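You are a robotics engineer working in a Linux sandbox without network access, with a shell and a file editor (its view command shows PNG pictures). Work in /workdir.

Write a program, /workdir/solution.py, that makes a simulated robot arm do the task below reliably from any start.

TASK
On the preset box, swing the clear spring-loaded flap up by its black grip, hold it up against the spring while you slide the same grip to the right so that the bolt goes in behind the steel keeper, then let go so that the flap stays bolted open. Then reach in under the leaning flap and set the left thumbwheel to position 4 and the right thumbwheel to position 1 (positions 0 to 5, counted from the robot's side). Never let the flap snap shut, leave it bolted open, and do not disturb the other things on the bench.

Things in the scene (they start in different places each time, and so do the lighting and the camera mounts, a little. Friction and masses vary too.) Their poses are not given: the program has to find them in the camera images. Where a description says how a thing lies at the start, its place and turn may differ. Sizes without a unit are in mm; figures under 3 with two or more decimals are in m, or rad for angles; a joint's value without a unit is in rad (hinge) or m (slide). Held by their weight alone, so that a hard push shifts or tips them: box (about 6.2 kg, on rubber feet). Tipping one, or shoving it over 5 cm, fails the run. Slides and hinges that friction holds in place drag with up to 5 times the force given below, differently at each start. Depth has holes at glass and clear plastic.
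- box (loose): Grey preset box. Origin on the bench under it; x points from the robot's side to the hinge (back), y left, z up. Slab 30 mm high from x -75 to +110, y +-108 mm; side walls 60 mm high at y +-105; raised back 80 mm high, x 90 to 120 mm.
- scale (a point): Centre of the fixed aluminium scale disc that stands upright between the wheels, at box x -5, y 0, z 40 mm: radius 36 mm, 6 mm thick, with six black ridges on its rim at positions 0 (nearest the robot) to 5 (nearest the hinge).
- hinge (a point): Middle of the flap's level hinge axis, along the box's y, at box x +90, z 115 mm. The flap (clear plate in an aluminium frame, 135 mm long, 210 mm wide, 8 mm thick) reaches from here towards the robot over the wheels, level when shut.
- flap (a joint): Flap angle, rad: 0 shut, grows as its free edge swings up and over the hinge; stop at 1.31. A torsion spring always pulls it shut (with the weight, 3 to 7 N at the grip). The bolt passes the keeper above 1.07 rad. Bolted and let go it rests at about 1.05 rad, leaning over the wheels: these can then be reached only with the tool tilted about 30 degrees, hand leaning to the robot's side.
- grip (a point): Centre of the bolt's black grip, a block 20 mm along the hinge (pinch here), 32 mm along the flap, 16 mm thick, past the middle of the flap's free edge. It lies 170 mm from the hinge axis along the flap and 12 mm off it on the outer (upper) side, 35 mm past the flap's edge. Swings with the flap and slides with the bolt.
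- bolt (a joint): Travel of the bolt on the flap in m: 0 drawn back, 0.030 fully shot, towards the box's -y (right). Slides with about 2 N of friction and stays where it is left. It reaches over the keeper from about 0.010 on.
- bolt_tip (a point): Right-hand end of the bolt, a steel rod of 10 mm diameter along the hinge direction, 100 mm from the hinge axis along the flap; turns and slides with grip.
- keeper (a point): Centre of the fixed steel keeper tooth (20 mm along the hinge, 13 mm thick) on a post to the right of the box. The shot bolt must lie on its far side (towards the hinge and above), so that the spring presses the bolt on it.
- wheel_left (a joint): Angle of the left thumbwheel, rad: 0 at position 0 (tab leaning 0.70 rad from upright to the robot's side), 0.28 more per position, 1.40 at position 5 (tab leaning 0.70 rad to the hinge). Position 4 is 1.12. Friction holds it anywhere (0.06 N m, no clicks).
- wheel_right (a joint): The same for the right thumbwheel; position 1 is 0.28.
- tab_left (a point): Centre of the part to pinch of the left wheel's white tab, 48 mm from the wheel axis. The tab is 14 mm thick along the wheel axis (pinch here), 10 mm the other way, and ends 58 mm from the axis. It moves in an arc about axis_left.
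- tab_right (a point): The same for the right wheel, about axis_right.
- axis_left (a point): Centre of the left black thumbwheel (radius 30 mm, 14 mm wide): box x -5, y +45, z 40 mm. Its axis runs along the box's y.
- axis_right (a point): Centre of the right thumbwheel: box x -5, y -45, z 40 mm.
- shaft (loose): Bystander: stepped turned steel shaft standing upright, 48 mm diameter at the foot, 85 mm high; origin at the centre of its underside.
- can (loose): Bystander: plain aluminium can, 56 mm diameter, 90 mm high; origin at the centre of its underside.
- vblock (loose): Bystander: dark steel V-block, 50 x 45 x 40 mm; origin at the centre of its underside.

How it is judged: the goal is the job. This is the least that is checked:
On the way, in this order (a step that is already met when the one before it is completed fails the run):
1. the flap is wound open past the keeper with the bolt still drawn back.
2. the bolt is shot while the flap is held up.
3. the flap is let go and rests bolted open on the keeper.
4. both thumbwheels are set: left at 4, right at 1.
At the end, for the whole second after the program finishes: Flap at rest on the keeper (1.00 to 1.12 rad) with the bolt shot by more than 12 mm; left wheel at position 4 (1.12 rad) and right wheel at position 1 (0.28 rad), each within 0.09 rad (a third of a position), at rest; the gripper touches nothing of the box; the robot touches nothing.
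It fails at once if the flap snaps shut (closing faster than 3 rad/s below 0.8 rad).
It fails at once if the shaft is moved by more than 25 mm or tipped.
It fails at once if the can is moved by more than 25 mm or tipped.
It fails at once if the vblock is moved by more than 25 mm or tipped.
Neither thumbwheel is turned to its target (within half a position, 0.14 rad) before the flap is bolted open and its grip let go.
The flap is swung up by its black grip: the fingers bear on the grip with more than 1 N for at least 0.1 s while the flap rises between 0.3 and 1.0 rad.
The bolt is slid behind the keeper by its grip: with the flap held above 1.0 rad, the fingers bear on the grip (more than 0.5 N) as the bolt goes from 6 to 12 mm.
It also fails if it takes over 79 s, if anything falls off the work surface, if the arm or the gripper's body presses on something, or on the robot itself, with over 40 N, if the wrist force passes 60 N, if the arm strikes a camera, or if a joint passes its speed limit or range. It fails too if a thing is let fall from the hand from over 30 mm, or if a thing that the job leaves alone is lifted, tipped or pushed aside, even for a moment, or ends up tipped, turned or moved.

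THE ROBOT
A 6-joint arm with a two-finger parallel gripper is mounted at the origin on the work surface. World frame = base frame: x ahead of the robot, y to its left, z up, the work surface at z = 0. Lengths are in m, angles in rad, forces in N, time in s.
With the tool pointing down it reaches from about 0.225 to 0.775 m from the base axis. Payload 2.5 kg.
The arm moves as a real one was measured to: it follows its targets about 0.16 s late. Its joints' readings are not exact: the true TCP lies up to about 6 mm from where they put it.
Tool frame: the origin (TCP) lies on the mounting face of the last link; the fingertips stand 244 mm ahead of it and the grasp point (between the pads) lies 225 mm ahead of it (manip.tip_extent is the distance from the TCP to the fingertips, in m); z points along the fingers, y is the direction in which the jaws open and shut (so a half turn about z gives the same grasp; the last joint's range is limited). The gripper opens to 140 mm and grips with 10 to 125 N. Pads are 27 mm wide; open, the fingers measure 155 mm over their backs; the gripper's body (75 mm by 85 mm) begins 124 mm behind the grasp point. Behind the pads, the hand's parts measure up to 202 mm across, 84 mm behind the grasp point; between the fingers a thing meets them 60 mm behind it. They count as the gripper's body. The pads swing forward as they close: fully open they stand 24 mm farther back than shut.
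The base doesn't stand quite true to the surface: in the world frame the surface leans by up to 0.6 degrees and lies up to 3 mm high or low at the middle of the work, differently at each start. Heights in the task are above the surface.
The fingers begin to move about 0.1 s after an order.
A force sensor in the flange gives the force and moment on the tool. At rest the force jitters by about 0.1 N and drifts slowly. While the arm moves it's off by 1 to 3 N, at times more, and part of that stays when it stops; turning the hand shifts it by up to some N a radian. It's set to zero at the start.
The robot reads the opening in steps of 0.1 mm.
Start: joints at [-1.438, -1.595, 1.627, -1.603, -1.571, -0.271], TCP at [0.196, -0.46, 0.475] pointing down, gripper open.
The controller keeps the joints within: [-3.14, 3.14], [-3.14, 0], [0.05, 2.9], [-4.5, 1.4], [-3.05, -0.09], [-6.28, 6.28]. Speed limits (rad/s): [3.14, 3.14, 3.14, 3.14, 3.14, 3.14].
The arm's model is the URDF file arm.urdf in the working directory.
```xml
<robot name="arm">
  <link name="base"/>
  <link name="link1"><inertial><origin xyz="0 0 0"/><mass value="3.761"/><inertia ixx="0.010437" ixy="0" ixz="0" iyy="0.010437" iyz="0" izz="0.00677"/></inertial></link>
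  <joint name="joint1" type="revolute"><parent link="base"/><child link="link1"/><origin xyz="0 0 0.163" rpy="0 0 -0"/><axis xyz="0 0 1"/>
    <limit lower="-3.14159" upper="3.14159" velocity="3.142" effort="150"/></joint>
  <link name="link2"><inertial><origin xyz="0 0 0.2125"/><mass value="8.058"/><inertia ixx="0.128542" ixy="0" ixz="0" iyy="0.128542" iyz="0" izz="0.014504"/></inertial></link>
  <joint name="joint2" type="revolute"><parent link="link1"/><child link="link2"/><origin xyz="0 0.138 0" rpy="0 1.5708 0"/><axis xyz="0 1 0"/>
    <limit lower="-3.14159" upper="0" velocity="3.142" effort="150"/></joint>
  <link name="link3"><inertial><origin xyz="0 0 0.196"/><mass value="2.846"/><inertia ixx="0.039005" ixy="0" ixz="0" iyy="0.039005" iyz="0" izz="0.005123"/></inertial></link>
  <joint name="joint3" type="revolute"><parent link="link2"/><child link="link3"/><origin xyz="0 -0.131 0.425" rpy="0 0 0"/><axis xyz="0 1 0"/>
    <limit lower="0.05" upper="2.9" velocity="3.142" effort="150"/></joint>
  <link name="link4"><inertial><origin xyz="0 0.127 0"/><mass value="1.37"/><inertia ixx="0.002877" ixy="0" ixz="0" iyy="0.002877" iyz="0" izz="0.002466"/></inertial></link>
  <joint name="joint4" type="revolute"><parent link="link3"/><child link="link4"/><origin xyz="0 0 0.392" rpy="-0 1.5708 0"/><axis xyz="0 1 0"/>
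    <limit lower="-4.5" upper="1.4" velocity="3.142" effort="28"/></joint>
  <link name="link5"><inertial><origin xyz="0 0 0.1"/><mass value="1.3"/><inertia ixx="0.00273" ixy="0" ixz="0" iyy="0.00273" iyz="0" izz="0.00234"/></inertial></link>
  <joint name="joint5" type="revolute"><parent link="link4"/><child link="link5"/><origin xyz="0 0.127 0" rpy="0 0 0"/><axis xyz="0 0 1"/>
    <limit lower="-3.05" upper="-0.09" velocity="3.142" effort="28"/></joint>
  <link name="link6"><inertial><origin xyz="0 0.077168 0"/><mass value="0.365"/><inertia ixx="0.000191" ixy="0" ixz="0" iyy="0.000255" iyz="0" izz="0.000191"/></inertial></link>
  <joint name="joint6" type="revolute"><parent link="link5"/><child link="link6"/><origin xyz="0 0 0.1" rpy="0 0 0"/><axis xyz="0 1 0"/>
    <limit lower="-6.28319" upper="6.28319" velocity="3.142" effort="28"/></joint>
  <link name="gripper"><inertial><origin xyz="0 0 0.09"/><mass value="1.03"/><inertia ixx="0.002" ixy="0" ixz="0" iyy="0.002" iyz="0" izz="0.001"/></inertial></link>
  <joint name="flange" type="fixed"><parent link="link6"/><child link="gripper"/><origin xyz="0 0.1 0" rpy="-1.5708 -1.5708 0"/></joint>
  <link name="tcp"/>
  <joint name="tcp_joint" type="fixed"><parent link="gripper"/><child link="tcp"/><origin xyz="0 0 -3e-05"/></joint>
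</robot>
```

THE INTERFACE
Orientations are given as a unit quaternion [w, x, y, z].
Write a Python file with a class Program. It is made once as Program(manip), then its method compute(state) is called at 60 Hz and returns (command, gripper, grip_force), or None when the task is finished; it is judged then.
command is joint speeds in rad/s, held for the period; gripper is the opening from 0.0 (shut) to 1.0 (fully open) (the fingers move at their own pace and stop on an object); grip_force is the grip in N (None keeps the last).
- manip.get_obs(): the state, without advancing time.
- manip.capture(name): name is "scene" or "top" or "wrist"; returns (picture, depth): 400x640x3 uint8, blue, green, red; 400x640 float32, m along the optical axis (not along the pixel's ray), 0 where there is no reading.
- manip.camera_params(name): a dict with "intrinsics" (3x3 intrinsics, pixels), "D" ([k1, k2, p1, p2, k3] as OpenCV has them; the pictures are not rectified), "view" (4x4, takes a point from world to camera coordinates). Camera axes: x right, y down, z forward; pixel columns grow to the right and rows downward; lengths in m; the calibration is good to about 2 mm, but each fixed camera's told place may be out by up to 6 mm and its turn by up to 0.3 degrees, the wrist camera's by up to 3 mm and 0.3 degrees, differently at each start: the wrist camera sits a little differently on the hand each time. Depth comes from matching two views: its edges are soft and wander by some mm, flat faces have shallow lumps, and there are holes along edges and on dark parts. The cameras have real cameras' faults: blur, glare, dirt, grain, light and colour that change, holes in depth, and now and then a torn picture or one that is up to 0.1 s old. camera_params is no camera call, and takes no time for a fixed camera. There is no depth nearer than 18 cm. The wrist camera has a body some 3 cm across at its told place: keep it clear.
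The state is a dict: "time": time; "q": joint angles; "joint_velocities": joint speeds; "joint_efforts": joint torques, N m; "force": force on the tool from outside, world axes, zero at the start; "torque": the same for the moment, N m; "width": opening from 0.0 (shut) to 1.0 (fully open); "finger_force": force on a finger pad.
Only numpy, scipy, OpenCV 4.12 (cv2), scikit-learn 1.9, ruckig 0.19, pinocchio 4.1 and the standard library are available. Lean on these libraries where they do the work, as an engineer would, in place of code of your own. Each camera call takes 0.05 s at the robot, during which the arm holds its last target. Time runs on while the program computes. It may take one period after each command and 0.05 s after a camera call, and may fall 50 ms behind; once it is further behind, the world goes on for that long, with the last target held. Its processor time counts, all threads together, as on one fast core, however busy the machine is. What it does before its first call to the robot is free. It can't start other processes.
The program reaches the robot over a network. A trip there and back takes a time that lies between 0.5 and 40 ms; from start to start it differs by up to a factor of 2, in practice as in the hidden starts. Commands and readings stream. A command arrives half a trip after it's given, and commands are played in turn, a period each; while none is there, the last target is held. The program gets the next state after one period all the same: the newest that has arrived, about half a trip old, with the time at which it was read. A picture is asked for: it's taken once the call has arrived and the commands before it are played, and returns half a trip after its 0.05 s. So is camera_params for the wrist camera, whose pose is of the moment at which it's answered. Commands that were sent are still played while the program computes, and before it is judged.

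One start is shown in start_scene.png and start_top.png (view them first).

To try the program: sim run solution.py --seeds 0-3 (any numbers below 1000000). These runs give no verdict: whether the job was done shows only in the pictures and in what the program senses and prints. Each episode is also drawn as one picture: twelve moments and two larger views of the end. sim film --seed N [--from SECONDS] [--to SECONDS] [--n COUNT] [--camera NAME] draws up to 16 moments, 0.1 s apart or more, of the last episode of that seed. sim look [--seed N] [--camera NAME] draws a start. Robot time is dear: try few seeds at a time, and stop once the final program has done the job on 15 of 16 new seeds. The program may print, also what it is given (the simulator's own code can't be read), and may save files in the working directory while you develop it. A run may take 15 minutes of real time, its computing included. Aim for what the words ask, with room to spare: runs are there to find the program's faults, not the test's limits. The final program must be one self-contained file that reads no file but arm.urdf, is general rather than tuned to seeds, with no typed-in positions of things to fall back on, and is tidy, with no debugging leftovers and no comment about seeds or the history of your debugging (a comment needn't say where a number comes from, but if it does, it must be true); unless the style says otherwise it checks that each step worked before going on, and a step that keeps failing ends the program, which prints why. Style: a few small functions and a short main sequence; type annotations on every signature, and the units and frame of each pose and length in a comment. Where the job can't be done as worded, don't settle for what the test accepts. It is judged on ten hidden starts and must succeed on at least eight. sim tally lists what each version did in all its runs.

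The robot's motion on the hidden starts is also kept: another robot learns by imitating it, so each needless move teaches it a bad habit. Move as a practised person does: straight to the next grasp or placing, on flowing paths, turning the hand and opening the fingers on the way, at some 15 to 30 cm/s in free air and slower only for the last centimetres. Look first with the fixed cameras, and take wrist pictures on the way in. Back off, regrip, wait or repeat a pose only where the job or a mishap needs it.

View /workdir/start_scene.png

View /workdir/start_top.png

```bash
cd /workdir; ls -la; sim --help; sim run --help; sim look --help; sim film --help; nproc; which python python3; python3 -c "import cv2,scipy,pinocchio,matplotlib"
```

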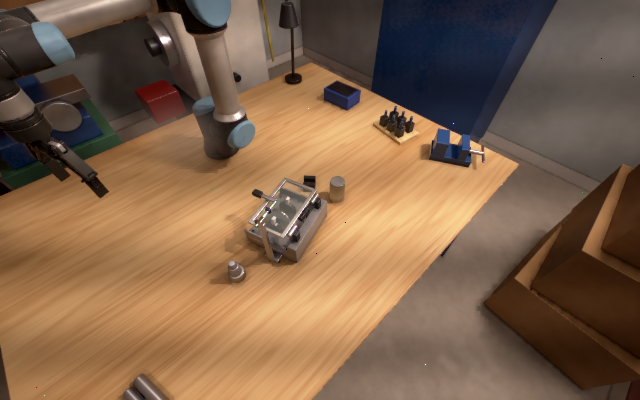

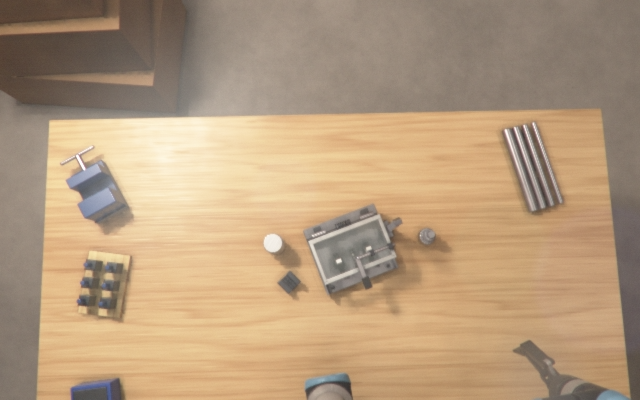

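```text
total 600
drwxr-xr-x  3 agent agent   4096 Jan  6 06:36 .
drwxr-xr-x 23 root  root    4096 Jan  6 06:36 ..
-rw-r--r--  1 agent agent   2853 Jan  1  1970 arm.urdf
drwxr-xr-x  2 agent agent   4096 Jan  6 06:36 pics
-rw-r--r--  1 agent agent 298114 Jan  1  1970 start_scene.png
-rw-r--r--  1 agent agent 295707 Jan  1  1970 start_top.png
usage: sim [-h] {run,look,film,tally} ...

positional arguments:
  {run,look,film,tally}

options:
  -h, --help            show this help message and exit
usage: sim run [-h] [--seeds SEEDS] [--film] program

positional arguments:
  program

options:
  -h, --help     show this help message and exit
  --seeds SEEDS
  --film
usage: sim look [-h] [--seed SEED] [--camera CAMERA]

options:
  -h, --help       show this help message and exit
  --seed SEED
  --camera CAMERA
usage: sim film [-h] [--seed SEED] [--from START] [--to STOP] [--n N]
                [--camera CAMERA]

options:
  -h, --help       show this help message and exit
  --seed SEED
  --from START
  --to STOP
  --n N
  --camera CAMERA
4
/bin/python
/bin/python3
Traceback (most recent call last):
  File "<string>", line 1, in <module>
    import cv2,scipy,pinocchio,matplotlib
ModuleNotFoundError: No module named 'matplotlib'
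```

```bash
cd /workdir; ls pics; mkdir -p dev; cat > dev/probe.py <<'E'
import numpy as np, pickle, time, os
class Program:
    def __init__(s, manip):
        s.m=manip
        print([a for a in dir(manip) if not a.startswith('_')], manip.tip_extent)
    def compute(s, st):
        d={'st':st}
        for n in ['scene','top','wrist']:
            d[n]=[s.m.capture(n) for _ in range(2)]
            d[n+'_p']=s.m.camera_params(n)
        k=len([f for f in os.listdir('/workdir/dev') if f.startswith('p_')])
        pickle.dump(d,open('/workdir/dev/p_%d.pkl'%time.time_ns(),'wb'))
        np.set_printoptions(precision=4,suppress=True)
        print(st)
        for n in ['scene','top','wrist']: print(n,d[n+'_p'])
        return None
E
time sim run dev/probe.py --seeds 0-5; ls dev pics
```

```text
seed 0: ran (1.65 s)
  peaks (forces smoothed over 0.04 s; joint_speed as a share of its limit): {'wrist_N': 0.02, 'joint_speed': 0.0}
  printed:
    ['IKError', 'camera_params', 'capture', 'get_obs', 'tip_extent'] 0.2439
    {'time': 0.0, 'q': array([-1.4383, -1.5945,  1.6272, -1.6035, -1.5708, -0.2713]), 'joint_velocities': array([ 0.0006, -0.0003, -0.0013, -0.0004, -0.0012, -0.0001]), 'joint_efforts': array([ -0.0867, -22.4255, -23.7407,  -2.6852,  -0.0045,   0.0072]), 'force': array([0., 0., 0.]), 'torque': array([-0.    , -0.0007,  0.0004]), 'finger_force': 0.0, 'width': 0.9997499999999999}
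    scene {'intrinsics': array([[280.5926,   0.    , 319.5   ],
           [  0.    , 280.5926, 199.5   ],
           [  0.    ,   0.    ,   1.    ]]), 'D': array([ 0.003 , -0.0001,  0.    ,  0.    ,  0.    ]), 'view': array([[ 0.6591,  0.752 ,  0.006 , -0.4252],
           [ 0.589 , -0.5113, -0.6258, -0.2573],
           [-0.4676,  0.416 , -0.7799,  1.2511],
           [ 0.    ,  0.    ,  0.    ,  1.    ]])}
    top {'intrinsics': array([[512.1111,   0.    , 324.9444],
           [  0.    , 512.1111, 211.9444],
           [  0.    ,   0.    ,   1.    ]]), 'D': array([-0.0057,  0.    ,  0.    ,  0.    ,  0.    ]), 'view': array([[-0.0073, -1.    , -0.0044,  0.0231],
           [-0.9893,  0.0079, -0.1454,  0.6337],
           [ 0.1455,  0.0032, -0.9894,  1.4307],
           [ 0.    ,  0.    ,  0.    ,  1.    ]])}
    wrist {'intrinsics': array([[268.5133,   0.    , 319.5   ],
           [  0.    , 268.5133, 199.5   ],
           [  0.    ,   0.    ,   1.    ]]), 'D': array([0., 0., 0., 0., 0.]), 'view': array([[-0.92  , -0.3918,  0.0002,  0.0083],
           [-0.3832,  0.9   ,  0.2078,  0.4635],
           [-0.0816,  0.1911, -0.9782,  0.5629],
           [ 0.    ,  0.    ,  0.    ,  1.    ]])}
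seed 1: ran (1.63 s)
  peaks (forces smoothed over 0.04 s; joint_speed as a share of its limit): {'wrist_N': 0.02, 'joint_speed': 0.0}
  printed:
    ['IKError', 'camera_params', 'capture', 'get_obs', 'tip_extent'] 0.2439
    {'time': 0.0, 'q': array([-1.4383, -1.5945,  1.6272, -1.6035, -1.5708, -0.2713]), 'joint_velocities': array([-0.0001,  0.0002, -0.0006, -0.0003,  0.0013,  0.001 ]), 'joint_efforts': array([  0.2017, -22.6631, -23.7191,  -2.673 ,   0.0323,   0.0169]), 'force': array([0., 0., 0.]), 'torque': array([0.0076, 0.005 , 0.0029]), 'finger_force': 0.0, 'width': 0.9997499999999999}
    scene {'intrinsics': array([[280.5926,   0.    , 319.5   ],
           [  0.    , 280.5926, 199.5   ],
           [  0.    ,   0.    ,   1.    ]]), 'D': array([ 0.003 , -0.0001,  0.    ,  0.    ,  0.    ]), 'view': array([[ 0.6834,  0.7301,  0.0009, -0.4472],
           [ 0.548 , -0.512 , -0.6615, -0.228 ],
           [-0.4825,  0.4525, -0.75  ,  1.234 ],
           [ 0.    ,  0.    ,  0.    ,  1.    ]])}
    top {'intrinsics': array([[512.1111,   0.    , 324.9444],
           [  0.    , 512.1111, 211.9444],
           [  0.    ,   0.    ,   1.    ]]), 'D': array([-0.0057,  0.    ,  0.    ,  0.    ,  0.    ]), 'view': array([[-0.02  , -0.9998, -0.0039,  0.0475],
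           [-0.9893,  0.0203, -0.1445,  0.6295],
           [ 0.1446,  0.0009, -0.9895,  1.4519],
           [ 0.    ,  0.    ,  0.    ,  1.    ]])}
    wrist {'intrinsics': array([[268.5133,   0.    , 319.5   ],
           [  0.    , 268.5133, 199.5   ],
           [  0.    ,   0.    ,   1.    ]]), 'D': array([0., 0., 0., 0., 0.]), 'view': array([[-0.92  , -0.3918,  0.0002,  0.0083],
           [-0.3832,  0.9   ,  0.2078,  0.4635],
           [-0.0816,  0.1911, -0.9782,  0.5629],
           [ 0.    ,  0.    ,  0.    ,  1.    ]])}
seed 2: ran (1.64 s)
  peaks (forces smoothed over 0.04 s; joint_speed as a share of its limit): {'wrist_N': 0.02, 'joint_speed': 0.0}
  printed:
    ['IKError', 'camera_params', 'capture', 'get_obs', 'tip_extent'] 0.2439
    {'time': 0.0, 'q': array([-1.4383, -1.5945,  1.6272, -1.6035, -1.5708, -0.2713]), 'joint_velocities': array([-0.0006, -0.0006,  0.0012, -0.0001,  0.0014, -0.001 ]), 'joint_efforts': array([ -0.1508, -22.4171, -23.7443,  -2.6876,  -0.0068,  -0.013 ]), 'force': array([0., 0., 0.]), 'torque': array([-0.0001,  0.0011,  0.0008]), 'finger_force': 0.0, 'width': 0.9997499999999999}
    scene {'intrinsics': array([[280.5926,   0.    , 319.5   ],
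           [  0.    , 280.5926, 199.5   ],
           [  0.    ,   0.    ,   1.    ]]), 'D': array([ 0.003 , -0.0001,  0.    ,  0.    ,  0.    ]), 'view': array([[ 0.6487,  0.761 , -0.0076, -0.4161],
           [ 0.5913, -0.5102, -0.6246, -0.2788],
           [-0.4792,  0.4007, -0.7809,  1.2517],
           [ 0.    ,  0.    ,  0.    ,  1.    ]])}
    top {'intrinsics': array([[512.1111,   0.    , 324.9444],
           [  0.    , 512.1111, 211.9444],
           [  0.    ,   0.    ,   1.    ]]), 'D': array([-0.0057,  0.    ,  0.    ,  0.    ,  0.    ]), 'view': array([[ 0.0144, -0.9998,  0.0158,  0.0086],
           [-0.9883, -0.0167, -0.1513,  0.6373],
           [ 0.1515, -0.0135, -0.9884,  1.4512],
           [ 0.    ,  0.    ,  0.    ,  1.    ]])}
    wrist {'intrinsics': array([[268.5133,   0.    , 319.5   ],
           [  0.    , 268.5133, 199.5   ],
           [  0.    ,   0.    ,   1.    ]]), 'D': array([0., 0., 0., 0., 0.]), 'view': array([[-0.92  , -0.3918,  0.0002,  0.0083],
           [-0.3832,  0.9   ,  0.2078,  0.4635],
           [-0.0816,  0.1911, -0.9782,  0.5629],
           [ 0.    ,  0.    ,  0.    ,  1.    ]])}
seed 3: ran (1.65 s)
  peaks (forces smoothed over 0.04 s; joint_speed as a share of its limit): {'wrist_N': 0.01, 'joint_speed': 0.0}
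  printed:
    ['IKError', 'camera_params', 'capture', 'get_obs', 'tip_extent'] 0.2439
    {'time': 0.0, 'q': array([-1.4383, -1.5945,  1.6272, -1.6035, -1.5708, -0.2713]), 'joint_velocities': array([-0.0001,  0.0008,  0.0001,  0.0007, -0.0002, -0.0007]), 'joint_efforts': array([ -0.2528, -22.6641, -23.7355,  -2.6577,  -0.0127,  -0.0026]), 'force': array([0., 0., 0.]), 'torque': array([-0.006 ,  0.0009,  0.0045]), 'finger_force': 0.0, 'width': 0.9997499999999999}
    scene {'intrinsics': array([[280.5926,   0.    , 319.5   ],
           [  0.    , 280.5926, 199.5   ],
           [  0.    ,   0.    ,   1.    ]]), 'D': array([ 0.003 , -0.0001,  0.    ,  0.    ,  0.    ]), 'view': array([[ 0.6554,  0.7553,  0.0045, -0.4206],
           [ 0.5926, -0.5105, -0.623 , -0.2807],
           [-0.4683,  0.411 , -0.7822,  1.2497],
           [ 0.    ,  0.    ,  0.    ,  1.    ]])}
    top {'intrinsics': array([[512.1111,   0.    , 324.9444],
           [  0.    , 512.1111, 211.9444],
           [  0.    ,   0.    ,   1.    ]]), 'D': array([-0.0057,  0.    ,  0.    ,  0.    ,  0.    ]), 'view': array([[ 0.0233, -0.9997, -0.0076,  0.0302],
           [-0.9907, -0.0221, -0.1343,  0.6125],
           [ 0.1341,  0.0107, -0.9909,  1.4589],
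           [ 0.    ,  0.    ,  0.    ,  1.    ]])}
    wrist {'intrinsics': array([[268.5133,   0.    , 319.5   ],
           [  0.    , 268.5133, 199.5   ],
           [  0.    ,   0.    ,   1.    ]]), 'D': array([0., 0., 0., 0., 0.]), 'view': array([[-0.92  , -0.3918,  0.0002,  0.0083],
           [-0.3832,  0.9   ,  0.2078,  0.4635],
           [-0.0816,  0.1911, -0.9782,  0.5629],
           [ 0.    ,  0.    ,  0.    ,  1.    ]])}
seed 4: ran (1.66 s)
  peaks (forces smoothed over 0.04 s; joint_speed as a share of its limit): {'wrist_N': 0.02, 'joint_speed': 0.0}
  printed:
    ['IKError', 'camera_params', 'capture', 'get_obs', 'tip_extent'] 0.2439
    {'time': 0.0, 'q': array([-1.4383, -1.5945,  1.6272, -1.6035, -1.5708, -0.2713]), 'joint_velocities': array([ 0.0003,  0.0001,  0.0007, -0.001 ,  0.0001,  0.0001]), 'joint_efforts': array([  0.1694, -22.7588, -23.7297,  -2.6661,  -0.0062,  -0.0098]), 'force': array([0., 0., 0.]), 'torque': array([ 0.0011, -0.002 ,  0.0093]), 'finger_force': 0.0, 'width': 0.9997499999999999}
    scene {'intrinsics': array([[280.5926,   0.    , 319.5   ],
           [  0.    , 280.5926, 199.5   ],
           [  0.    ,   0.    ,   1.    ]]), 'D': array([ 0.003 , -0.0001,  0.    ,  0.    ,  0.    ]), 'view': array([[ 0.6445,  0.7645, -0.0132, -0.4207],
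           [ 0.5741, -0.4951, -0.6521, -0.2247],
           [-0.5051,  0.4127, -0.758 ,  1.262 ],
           [ 0.    ,  0.    ,  0.    ,  1.    ]])}
    top {'intrinsics': array([[512.1111,   0.    , 324.9444],
           [  0.    , 512.1111, 211.9444],
           [  0.    ,   0.    ,   1.    ]]), 'D': array([-0.0057,  0.    ,  0.    ,  0.    ,  0.    ]), 'view': array([[ 0.0118, -0.9999, -0.0094,  0.0316],
           [-0.9888, -0.0103, -0.1487,  0.6349],
           [ 0.1486,  0.011 , -0.9888,  1.4553],
           [ 0.    ,  0.    ,  0.    ,  1.    ]])}
    wrist {'intrinsics': array([[268.5133,   0.    , 319.5   ],
           [  0.    , 268.5133, 199.5   ],
           [  0.    ,   0.    ,   1.    ]]), 'D': array([0., 0., 0., 0., 0.]), 'view': array([[-0.92  , -0.3918,  0.0002,  0.0083],
           [-0.3832,  0.9   ,  0.2078,  0.4635],
           [-0.0816,  0.1911, -0.9782,  0.5629],
           [ 0.    ,  0.    ,  0.    ,  1.    ]])}
seed 5: ran (1.64 s)
  peaks (forces smoothed over 0.04 s; joint_speed as a share of its limit): {'wrist_N': 0.02, 'joint_speed': 0.0}
  printed:
    ['IKError', 'camera_params', 'capture', 'get_obs', 'tip_extent'] 0.2439
    {'time': 0.0, 'q': array([-1.4383, -1.5945,  1.6272, -1.6035, -1.5708, -0.2713]), 'joint_velocities': array([ 0.0001,  0.001 , -0.0009, -0.0003, -0.0003,  0.0002]), 'joint_efforts': array([ -0.1433, -22.3809, -23.7708,  -2.6759,  -0.0245,   0.0084]), 'force': array([0., 0., 0.]), 'torque': array([-0.0089, -0.0031, -0.0008]), 'finger_force': 0.0, 'width': 0.9997499999999999}
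    scene {'intrinsics': array([[280.5926,   0.    , 319.5   ],
           [  0.    , 280.5926, 199.5   ],
           [  0.    ,   0.    ,   1.    ]]), 'D': array([ 0.003 , -0.0001,  0.    ,  0.    ,  0.    ]), 'view': array([[ 0.6686,  0.7434,  0.0181, -0.4408],
           [ 0.5807, -0.5067, -0.6372, -0.2611],
           [-0.4645,  0.4366, -0.7705,  1.2418],
           [ 0.    ,  0.    ,  0.    ,  1.    ]])}
    top {'intrinsics': array([[512.1111,   0.    , 324.9444],
           [  0.    , 512.1111, 211.9444],
           [  0.    ,   0.    ,   1.    ]]), 'D': array([-0.0057,  0.    ,  0.    ,  0.    ,  0.    ]), 'view': array([[-0.0161, -0.9999,  0.0049,  0.0304],
           [-0.9898,  0.0152, -0.142 ,  0.622 ],
           [ 0.1419, -0.0072, -0.9899,  1.4429],
           [ 0.    ,  0.    ,  0.    ,  1.    ]])}
    wrist {'intrinsics': array([[268.5133,   0.    , 319.5   ],
           [  0.    , 268.5133, 199.5   ],
           [  0.    ,   0.    ,   1.    ]]), 'D': array([0., 0., 0., 0., 0.]), 'view': array([[-0.92  , -0.3918,  0.0002,  0.0083],
           [-0.3832,  0.9   ,  0.2078,  0.4635],
           [-0.0816,  0.1911, -0.9782,  0.5629],
           [ 0.    ,  0.    ,  0.    ,  1.    ]])}
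6 run
dev:
p_1799217392895863642.pkl
p_1799217392921072920.pkl
p_1799217392959205427.pkl
p_1799217393036760093.pkl
p_1799217396995271534.pkl
p_1799217397452277291.pkl
probe.py

pics:

real	0m9.970s
user	0m0.027s
sys	0m0.004s
```

```bash
cd /workdir; cat > dev/v1.py <<'E'
import numpy as np,pickle,glob,cv2
rows=[]
for f in sorted(glob.glob('dev/p_*.pkl')):
    d=pickle.load(open(f,'rb'))
    im,dp=d['top'][0]; p=d['top_p']; K=p['intrinsics']; T=np.linalg.inv(p['view'])
    v,u=np.mgrid[:400,:640]
    P=np.stack([(u-K[0,2])/K[0,0]*dp,(v-K[1,2])/K[1,1]*dp,dp],-1)@T[:3,:3].T+T[:3,3]
    h=np.clip(P[...,2]/0.16*255+20,0,255).astype(np.uint8); c=cv2.applyColorMap(h,cv2.COLORMAP_TURBO); c[dp==0]=0
    cr=lambda a:cv2.resize(a[160:340,220:460],None,fx=2,fy=2,interpolation=cv2.INTER_CUBIC)
    rows.append(np.hstack([cr(im),cr(c)]))
cv2.imwrite('dev/a.png',np.vstack([np.hstack(rows[i:i+2]) for i in (0,2,4)]))
cv2.imwrite('dev/b.png',np.vstack([d['wrist'][0][0],cv2.resize(d['scene'][0][0][150:310,190:390],(640,512),interpolation=cv2.INTER_CUBIC)]))
E
python dev/v1.py; sim look --seed 0 --camera top;sim look --seed 0; ls pics
```

View /workdir/dev/a.png

View /workdir/dev/b.png

```text
picture: /workdir/pics/look_1.png
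picture: /workdir/pics/look_2.png
look_1.png
look_2.png
```

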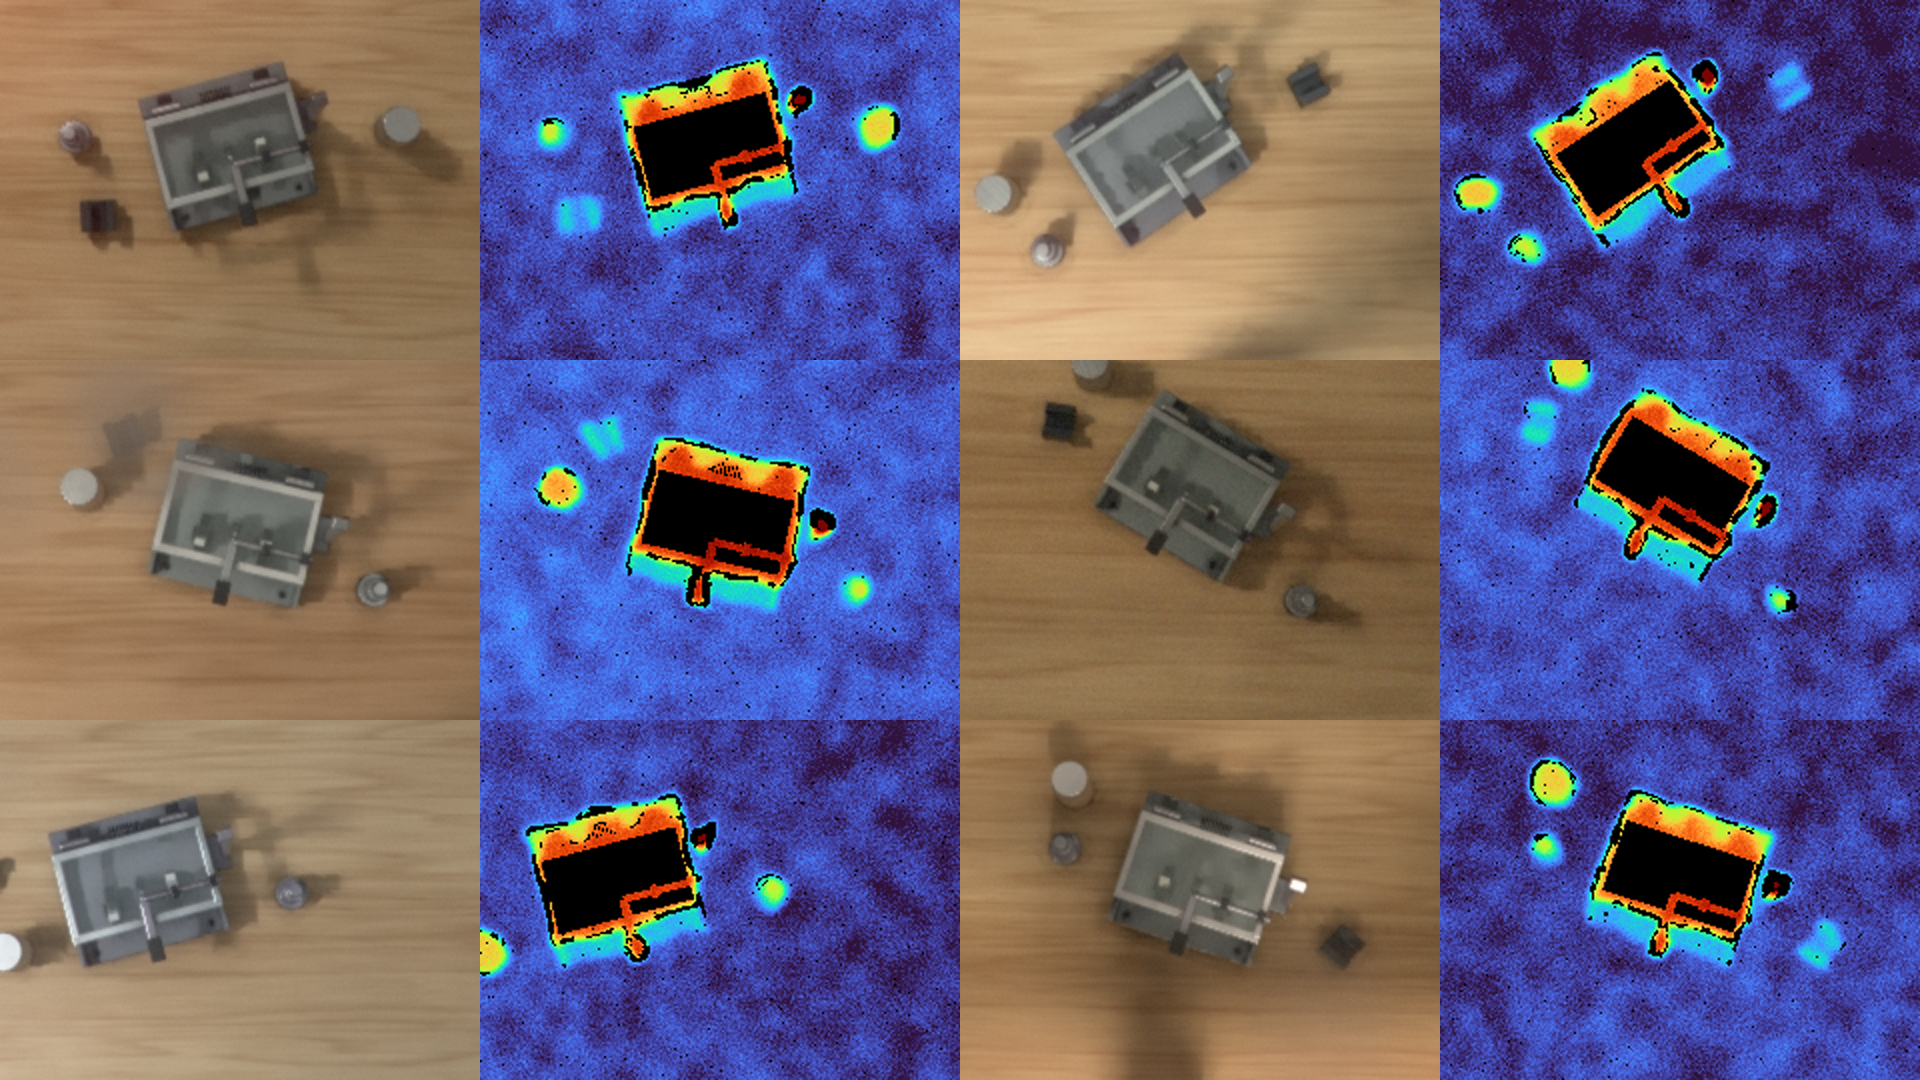

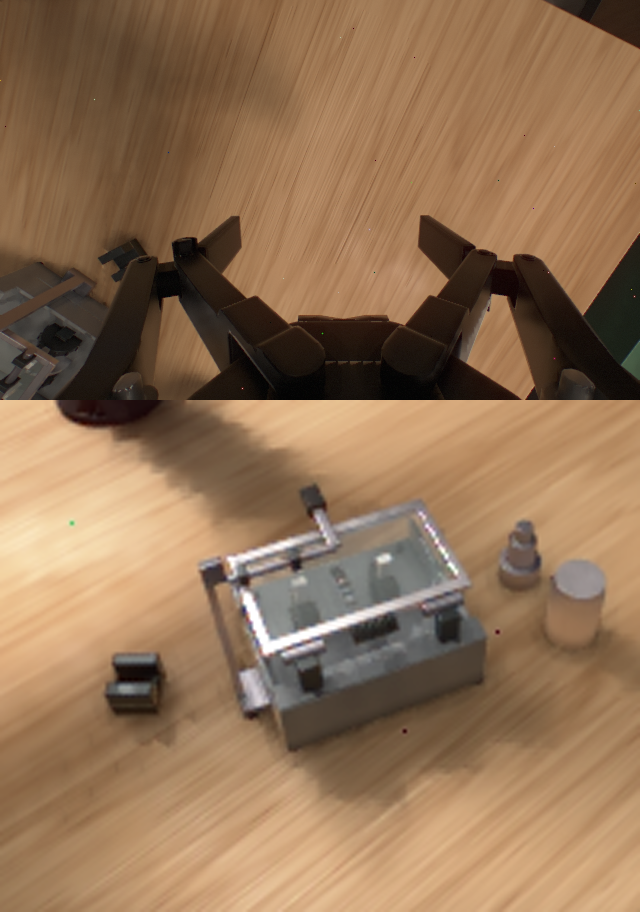

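```bash
cd /workdir; cat > dev/v2.py <<'E'
import numpy as np,pickle,glob,cv2,pinocchio as pin
np.set_printoptions(precision=4,suppress=True)
m=pin.buildModelFromUrdf('arm.urdf');D=m.createData();fid=m.getFrameId('tcp')
rows=[]
for f in sorted(glob.glob('dev/p_*.pkl')):
    d=pickle.load(open(f,'rb'))
    pin.framesForwardKinematics(m,D,d['st']['q']);T=D.oMf[fid].homogeneous
    C=np.linalg.inv(T)@np.linalg.inv(d['wrist_p']['view'])
    print(C[:3,3])
    im,dp=d['top'][0]; p=d['top_p']; K=p['intrinsics']; V=np.linalg.inv(p['view'])
    v,u=np.mgrid[:400,:640]
    P=np.stack([(u-K[0,2])/K[0,0]*dp,(v-K[1,2])/K[1,1]*dp,dp],-1)@V[:3,:3].T+V[:3,3]
    H=np.full((400,400),-0.02,np.float32)
    ok=(dp>0)&(P[...,2]>-0.1)
    mask=((P[...,2]>0.095)&(P[...,2]<0.15)&(dp>0))|(dp==0)
    mask=cv2.morphologyEx(mask.astype(np.uint8),cv2.MORPH_OPEN,np.ones((15,15)))
    n,l,s,c=cv2.connectedComponentsWithStats(mask)
    for i in range(1,n):
        r=np.stack([(u-K[0,2])/K[0,0],(v-K[1,2])/K[1,1],1+0*u],-1)[l==i]@V[:3,:3].T
        Q=V[:3,3]+r*((0.119-V[2,3])/r[:,2:])
        print('  ',s[i,4],cv2.minAreaRect((Q[:,:2]*1000).astype(np.float32)))
print(T,C,V[:3,3],np.linalg.inv(d['scene_p']['view'])[:3,3],sep='\n')
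E
python dev/v2.py
```

```text
[ 0.0704 -0.0077  0.0208]
   3472 ((549.0078735351562, 17.9388427734375), (155.09373474121094, 213.9732208251953), 20.980724334716797)
[ 0.0704 -0.0077  0.0208]
   3325 ((570.7337036132812, 62.518951416015625), (149.8887939453125, 213.668701171875), 33.618282318115234)
[ 0.0704 -0.0077  0.0208]
   3946 ((553.6009521484375, -21.74633026123047), (207.38412475585938, 157.94906616210938), 83.68952178955078)
[ 0.0704 -0.0077  0.0208]
   3764 ((607.8408813476562, -10.286834716796875), (225.49087524414062, 161.5276641845703), 61.16823196411133)
[ 0.0704 -0.0077  0.0208]
   3497 ((543.707275390625, 127.044677734375), (154.0880126953125, 202.32786560058594), 8.326354026794434)
[ 0.0704 -0.0077  0.0208]
   3227 ((556.218994140625, -5.069389343261719), (202.27294921875, 143.99009704589844), 73.45771789550781)
[[ 0.3929 -0.9196 -0.      0.1965]
 [-0.9196 -0.3929  0.     -0.4598]
 [-0.      0.     -1.      0.4751]
 [ 0.      0.      0.      1.    ]]
[[-0.0012 -0.9782 -0.2078  0.0704]
 [ 1.     -0.0012 -0.0001 -0.0077]
 [-0.0002 -0.2078  0.9782  0.0208]
 [ 0.      0.      0.      1.    ]]
[0.4112 0.0221 1.5338]
[ 1.0375 -0.3105  0.8045]
```

```bash
cd /workdir; cat > dev/explore.py <<'E'
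import numpy as np, pickle, time, cv2, pinocchio as pin
from scipy.spatial.transform import Rotation as Rot
m=pin.buildModelFromUrdf('/workdir/arm.urdf');D=m.createData();fid=m.getFrameId('tcp')
def fk(q):
    pin.framesForwardKinematics(m,D,q);return D.oMf[fid].homogeneous
def ik(T,q):
    q=q.copy()
    for i in range(60):
        C=fk(q);e=np.r_[T[:3,3]-C[:3,3],pin.log3(T[:3,:3]@C[:3,:3].T)]
        if np.abs(e).max()<1e-6:break
        J=pin.computeFrameJacobian(m,D,q,fid,pin.LOCAL_WORLD_ALIGNED)
        dq=np.linalg.solve(J.T@J+1e-5*np.eye(6),J.T@e);q+=dq*min(1,0.3/np.abs(dq).max())
    return q
def tool(B,p,tilt,yaw=0):
    s,c=np.sin(tilt),np.cos(tilt)
    R=Rot.from_euler('z',yaw).as_matrix()@np.array([[c,0,s],[0,-1,0],[s,0,-c]])
    T=np.eye(4);T[:3,:3]=R;T[:3,3]=np.array(p)-0.225*R[:,2];return B@T
class Program:
    def __init__(s, manip): s.m=manip; s.g=None
    def compute(s, st):
        s.st=st
        if s.g is None: s.g=s.run()
        return next(s.g,None)
    def go(s,T,w=1.):
        q1=ik(T,s.q);q0=s.q.copy();n=int(60*max(1.,np.abs(q1-q0).max()*1.6))
        for i in range(1,n+1):
            t=i/n;q=q0+(q1-q0)*(10*t**3-15*t**4+6*t**5);v=(q-s.q)*60;s.q=q;yield v,w,20
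        for i in range(40): yield np.zeros(6),w,20
        print(np.round(s.q,2),np.round(s.st['q']-s.q,4),np.round(s.st['force'],2),s.st['width'])
        s.out.append((s.m.capture('wrist'),s.m.camera_params('wrist'),s.st))
    def run(s):
        s.q=s.st['q'].copy();s.out=[]
        im,dp=s.m.capture('top');p=s.m.camera_params('top');K=p['intrinsics']; V=np.linalg.inv(p['view'])
        v,u=np.mgrid[:400,:640]
        r=np.stack([(u-K[0,2])/K[0,0],(v-K[1,2])/K[1,1],1+0*u],-1)@V[:3,:3].T
        z=V[2,3]+r[...,2]*dp
        mask=cv2.morphologyEx((((z>0.095)&(z<0.15))|(dp==0)).astype(np.uint8),cv2.MORPH_OPEN,np.ones((15,15)))
        r=r[mask>0];Q=V[:3,3]+r*((0.119-V[2,3])/r[:,2:])
        c,wh,a=cv2.minAreaRect((Q[:,:2]*1000).astype(np.float32));a=np.radians((a+45)%90-45)
        B=np.eye(4);B[:3,:3]=Rot.from_euler('z',a).as_matrix();B[:2,3]=np.array(c)/1000;B[:3,3]-=0.03*B[:3,0]
        print(B)
        yield from s.go(tool(B,[-0.1,0,0.25],0.5))
        yield from s.go(tool(B,[-0.02,0,0.18],0.0))
        yield from s.go(tool(B,[-0.04,-0.1,0.25],0.6,0.9))
        yield from s.go(tool(B,[-0.04,0.08,0.20],0.6,-0.7))
        yield from s.go(tool(B,[-0.14,0,0.19],0.8),0.4)
        yield from s.go(tool(B,[-0.125,0,0.155],0.95),0.4)
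        yield from s.go(tool(B,[-0.125,0,0.155],0.95),0.1)
        yield from s.go(tool(B,[-0.125,0,0.155],0.95),0.0)
        pickle.dump((B,s.out),open('/workdir/dev/ex.pkl','wb'))
E
sim run dev/explore.py --seeds 0; python -c "
import pickle,cv2,numpy as np
B,o=pickle.load(open('dev/ex.pkl','rb'))
I=[x[0][0] for x in o]
cv2.imwrite('dev/a.png',cv2.resize(np.vstack([np.hstack(I[i:i+2]) for i in (0,2)]),None,fx=1.5,fy=1.5,interpolation=cv2.INTER_CUBIC))
cv2.imwrite('dev/b.png',cv2.resize(np.vstack([np.hstack(I[i:i+2]) for i in (4,6)]),None,fx=1.5,fy=1.5,interpolation=cv2.INTER_CUBIC))
"
```

View /workdir/dev/a.png

View /workdir/dev/b.png

```text
seed 0: stopped at 16.09 s: the arm or the gripper's body pressed on something with over 40 N (16.09 s)
  peaks (forces smoothed over 0.04 s; joint_speed as a share of its limit): {'wrist_N': 8.79, 'joint_speed': 0.37}
  printed:
    [[ 0.97924207  0.20269427  0.          0.52168231]
     [-0.20269427  0.97924207 -0.         -0.0144272 ]
     [-0.          0.          1.          0.        ]
     [ 0.          0.          0.          1.        ]]
    [-0.37 -2.17  2.24 -2.13 -1.49 -0.15] [ 0.  0. -0.  0. -0.  0.] [-5.16 -1.61 -3.45] 0.9997499999999999
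    [-0.29 -1.57  1.78 -1.78 -1.57 -0.09] [-0. -0. -0. -0. -0.  0.] [-6.54 -2.13 -0.22] 0.9997499999999999
    [-0.95 -1.86  1.98 -1.64 -0.97 -1.67] [ 0. -0. -0. -0.  0.  0.] [-7.79 -5.97 -3.49] 0.9997499999999999
    [ 0.2  -1.66  2.05 -2.25 -2.1   1.03] [ 0. -0. -0.  0.  0.  0.] [-0.71 -1.11 -3.43] 0.9997499999999999
    [-0.55 -2.58  2.69 -2.45 -1.32 -0.25] [ 0.  0. -0.  0. -0. -0.] [-3.92 -2.3  -4.22] 0.39975
seed 0 drawn, picture: /workdir/pics/film_7_0.png
1 run
Traceback (most recent call last):
  File "<string>", line 3, in <module>
    B,o=pickle.load(open('dev/ex.pkl','rb'))
                    ~~~~^^^^^^^^^^^^^^^^^^^
FileNotFoundError: [Errno 2] No such file or directory: 'dev/ex.pkl'
```

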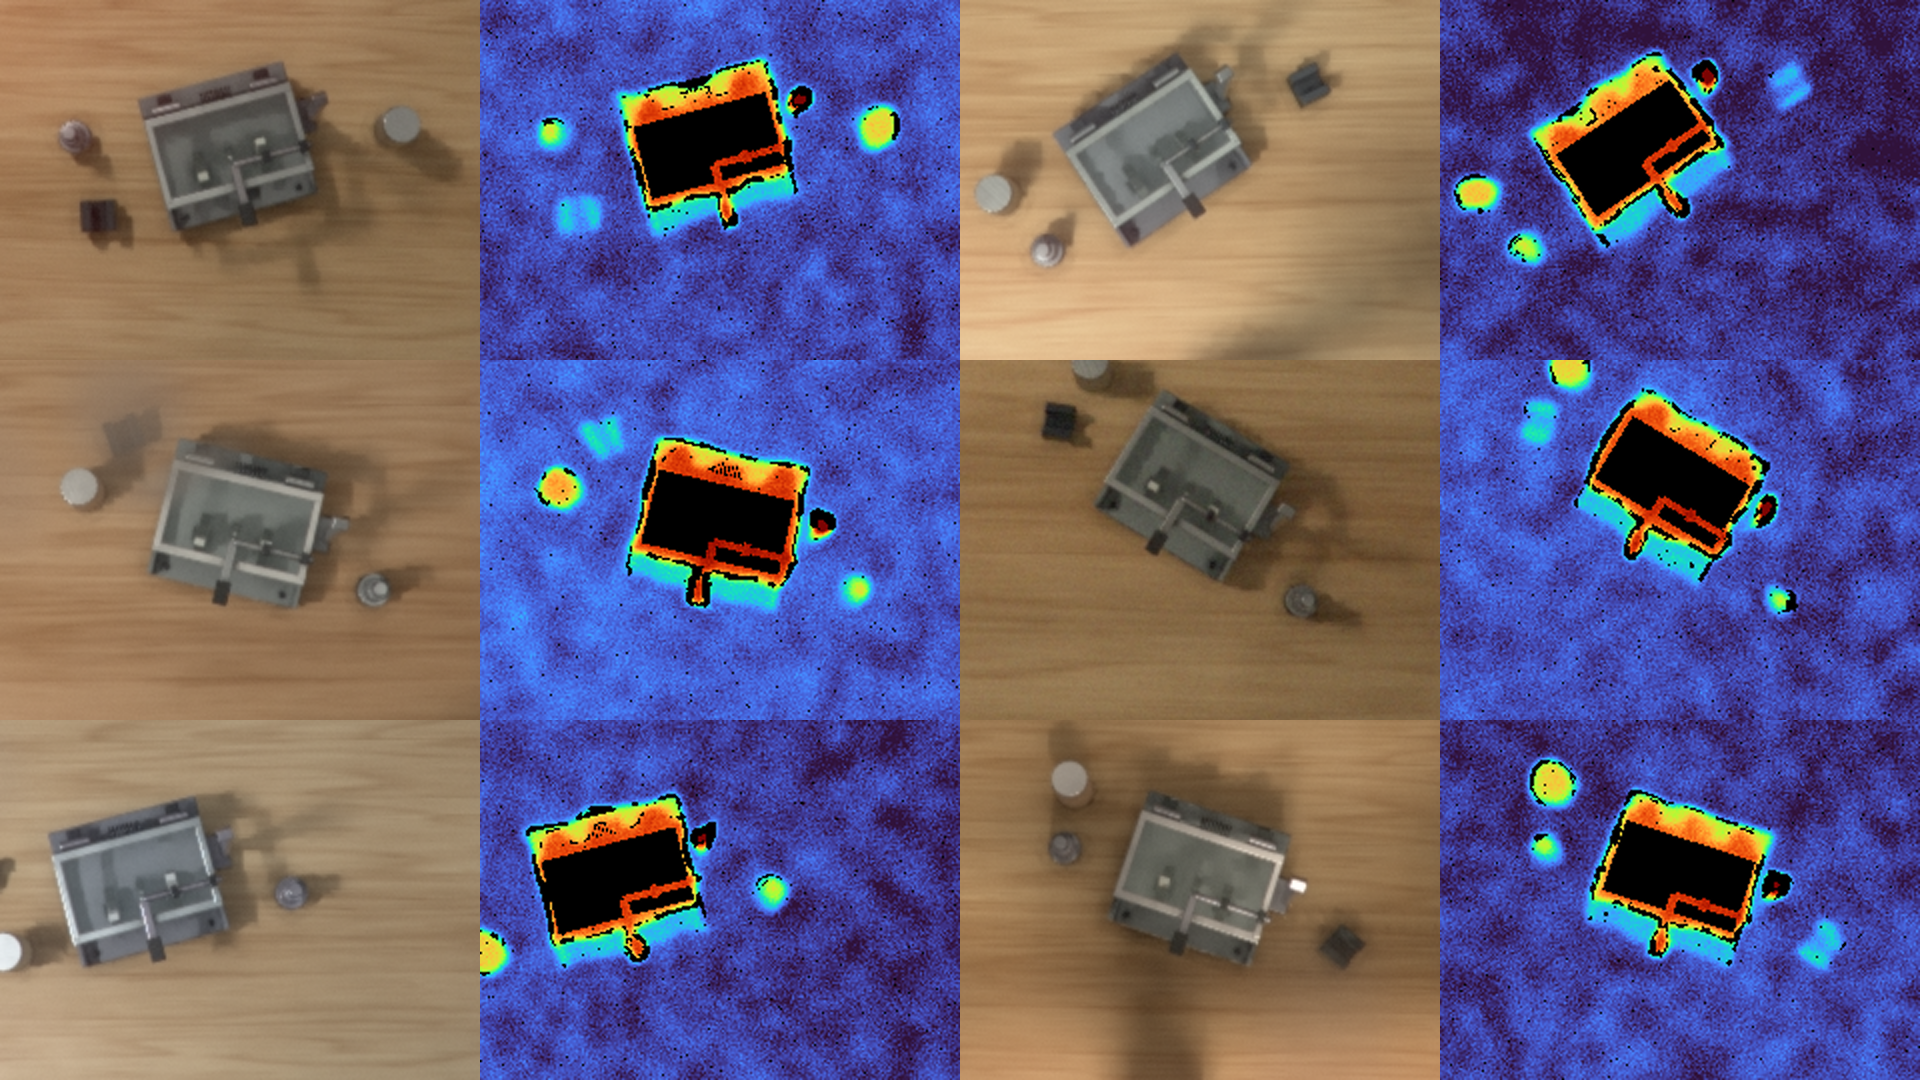

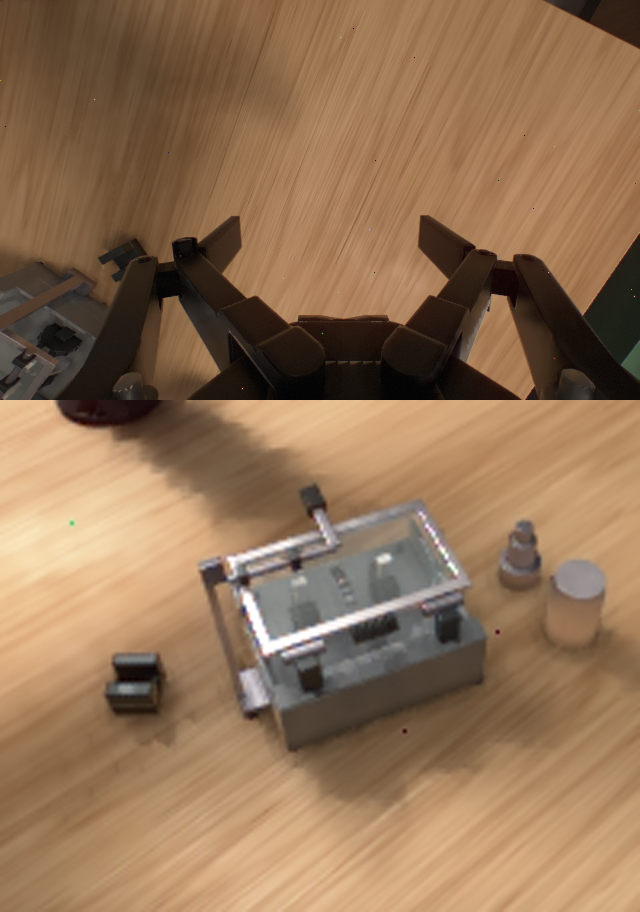

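```bash
cd /workdir; sim film --seed 0 --from 14 --to 16.1 --n 4; cat arm.urdf | head -5
```

View /workdir/pics/film_7_0.png

```text
picture: /workdir/pics/part_0_0.png
<robot name="arm">
  <link name="base"/>
  <link name="link1"><inertial><origin xyz="0 0 0"/><mass value="3.761"/><inertia ixx="0.010437" ixy="0" ixz="0" iyy="0.010437" iyz="0" izz="0.00677"/></inertial></link>
  <joint name="joint1" type="revolute"><parent link="base"/><child link="link1"/><origin xyz="0 0 0.163" rpy="0 0 -0"/><axis xyz="0 0 1"/>
    <limit lower="-3.14159" upper="3.14159" velocity="3.142" effort="150"/></joint>
```

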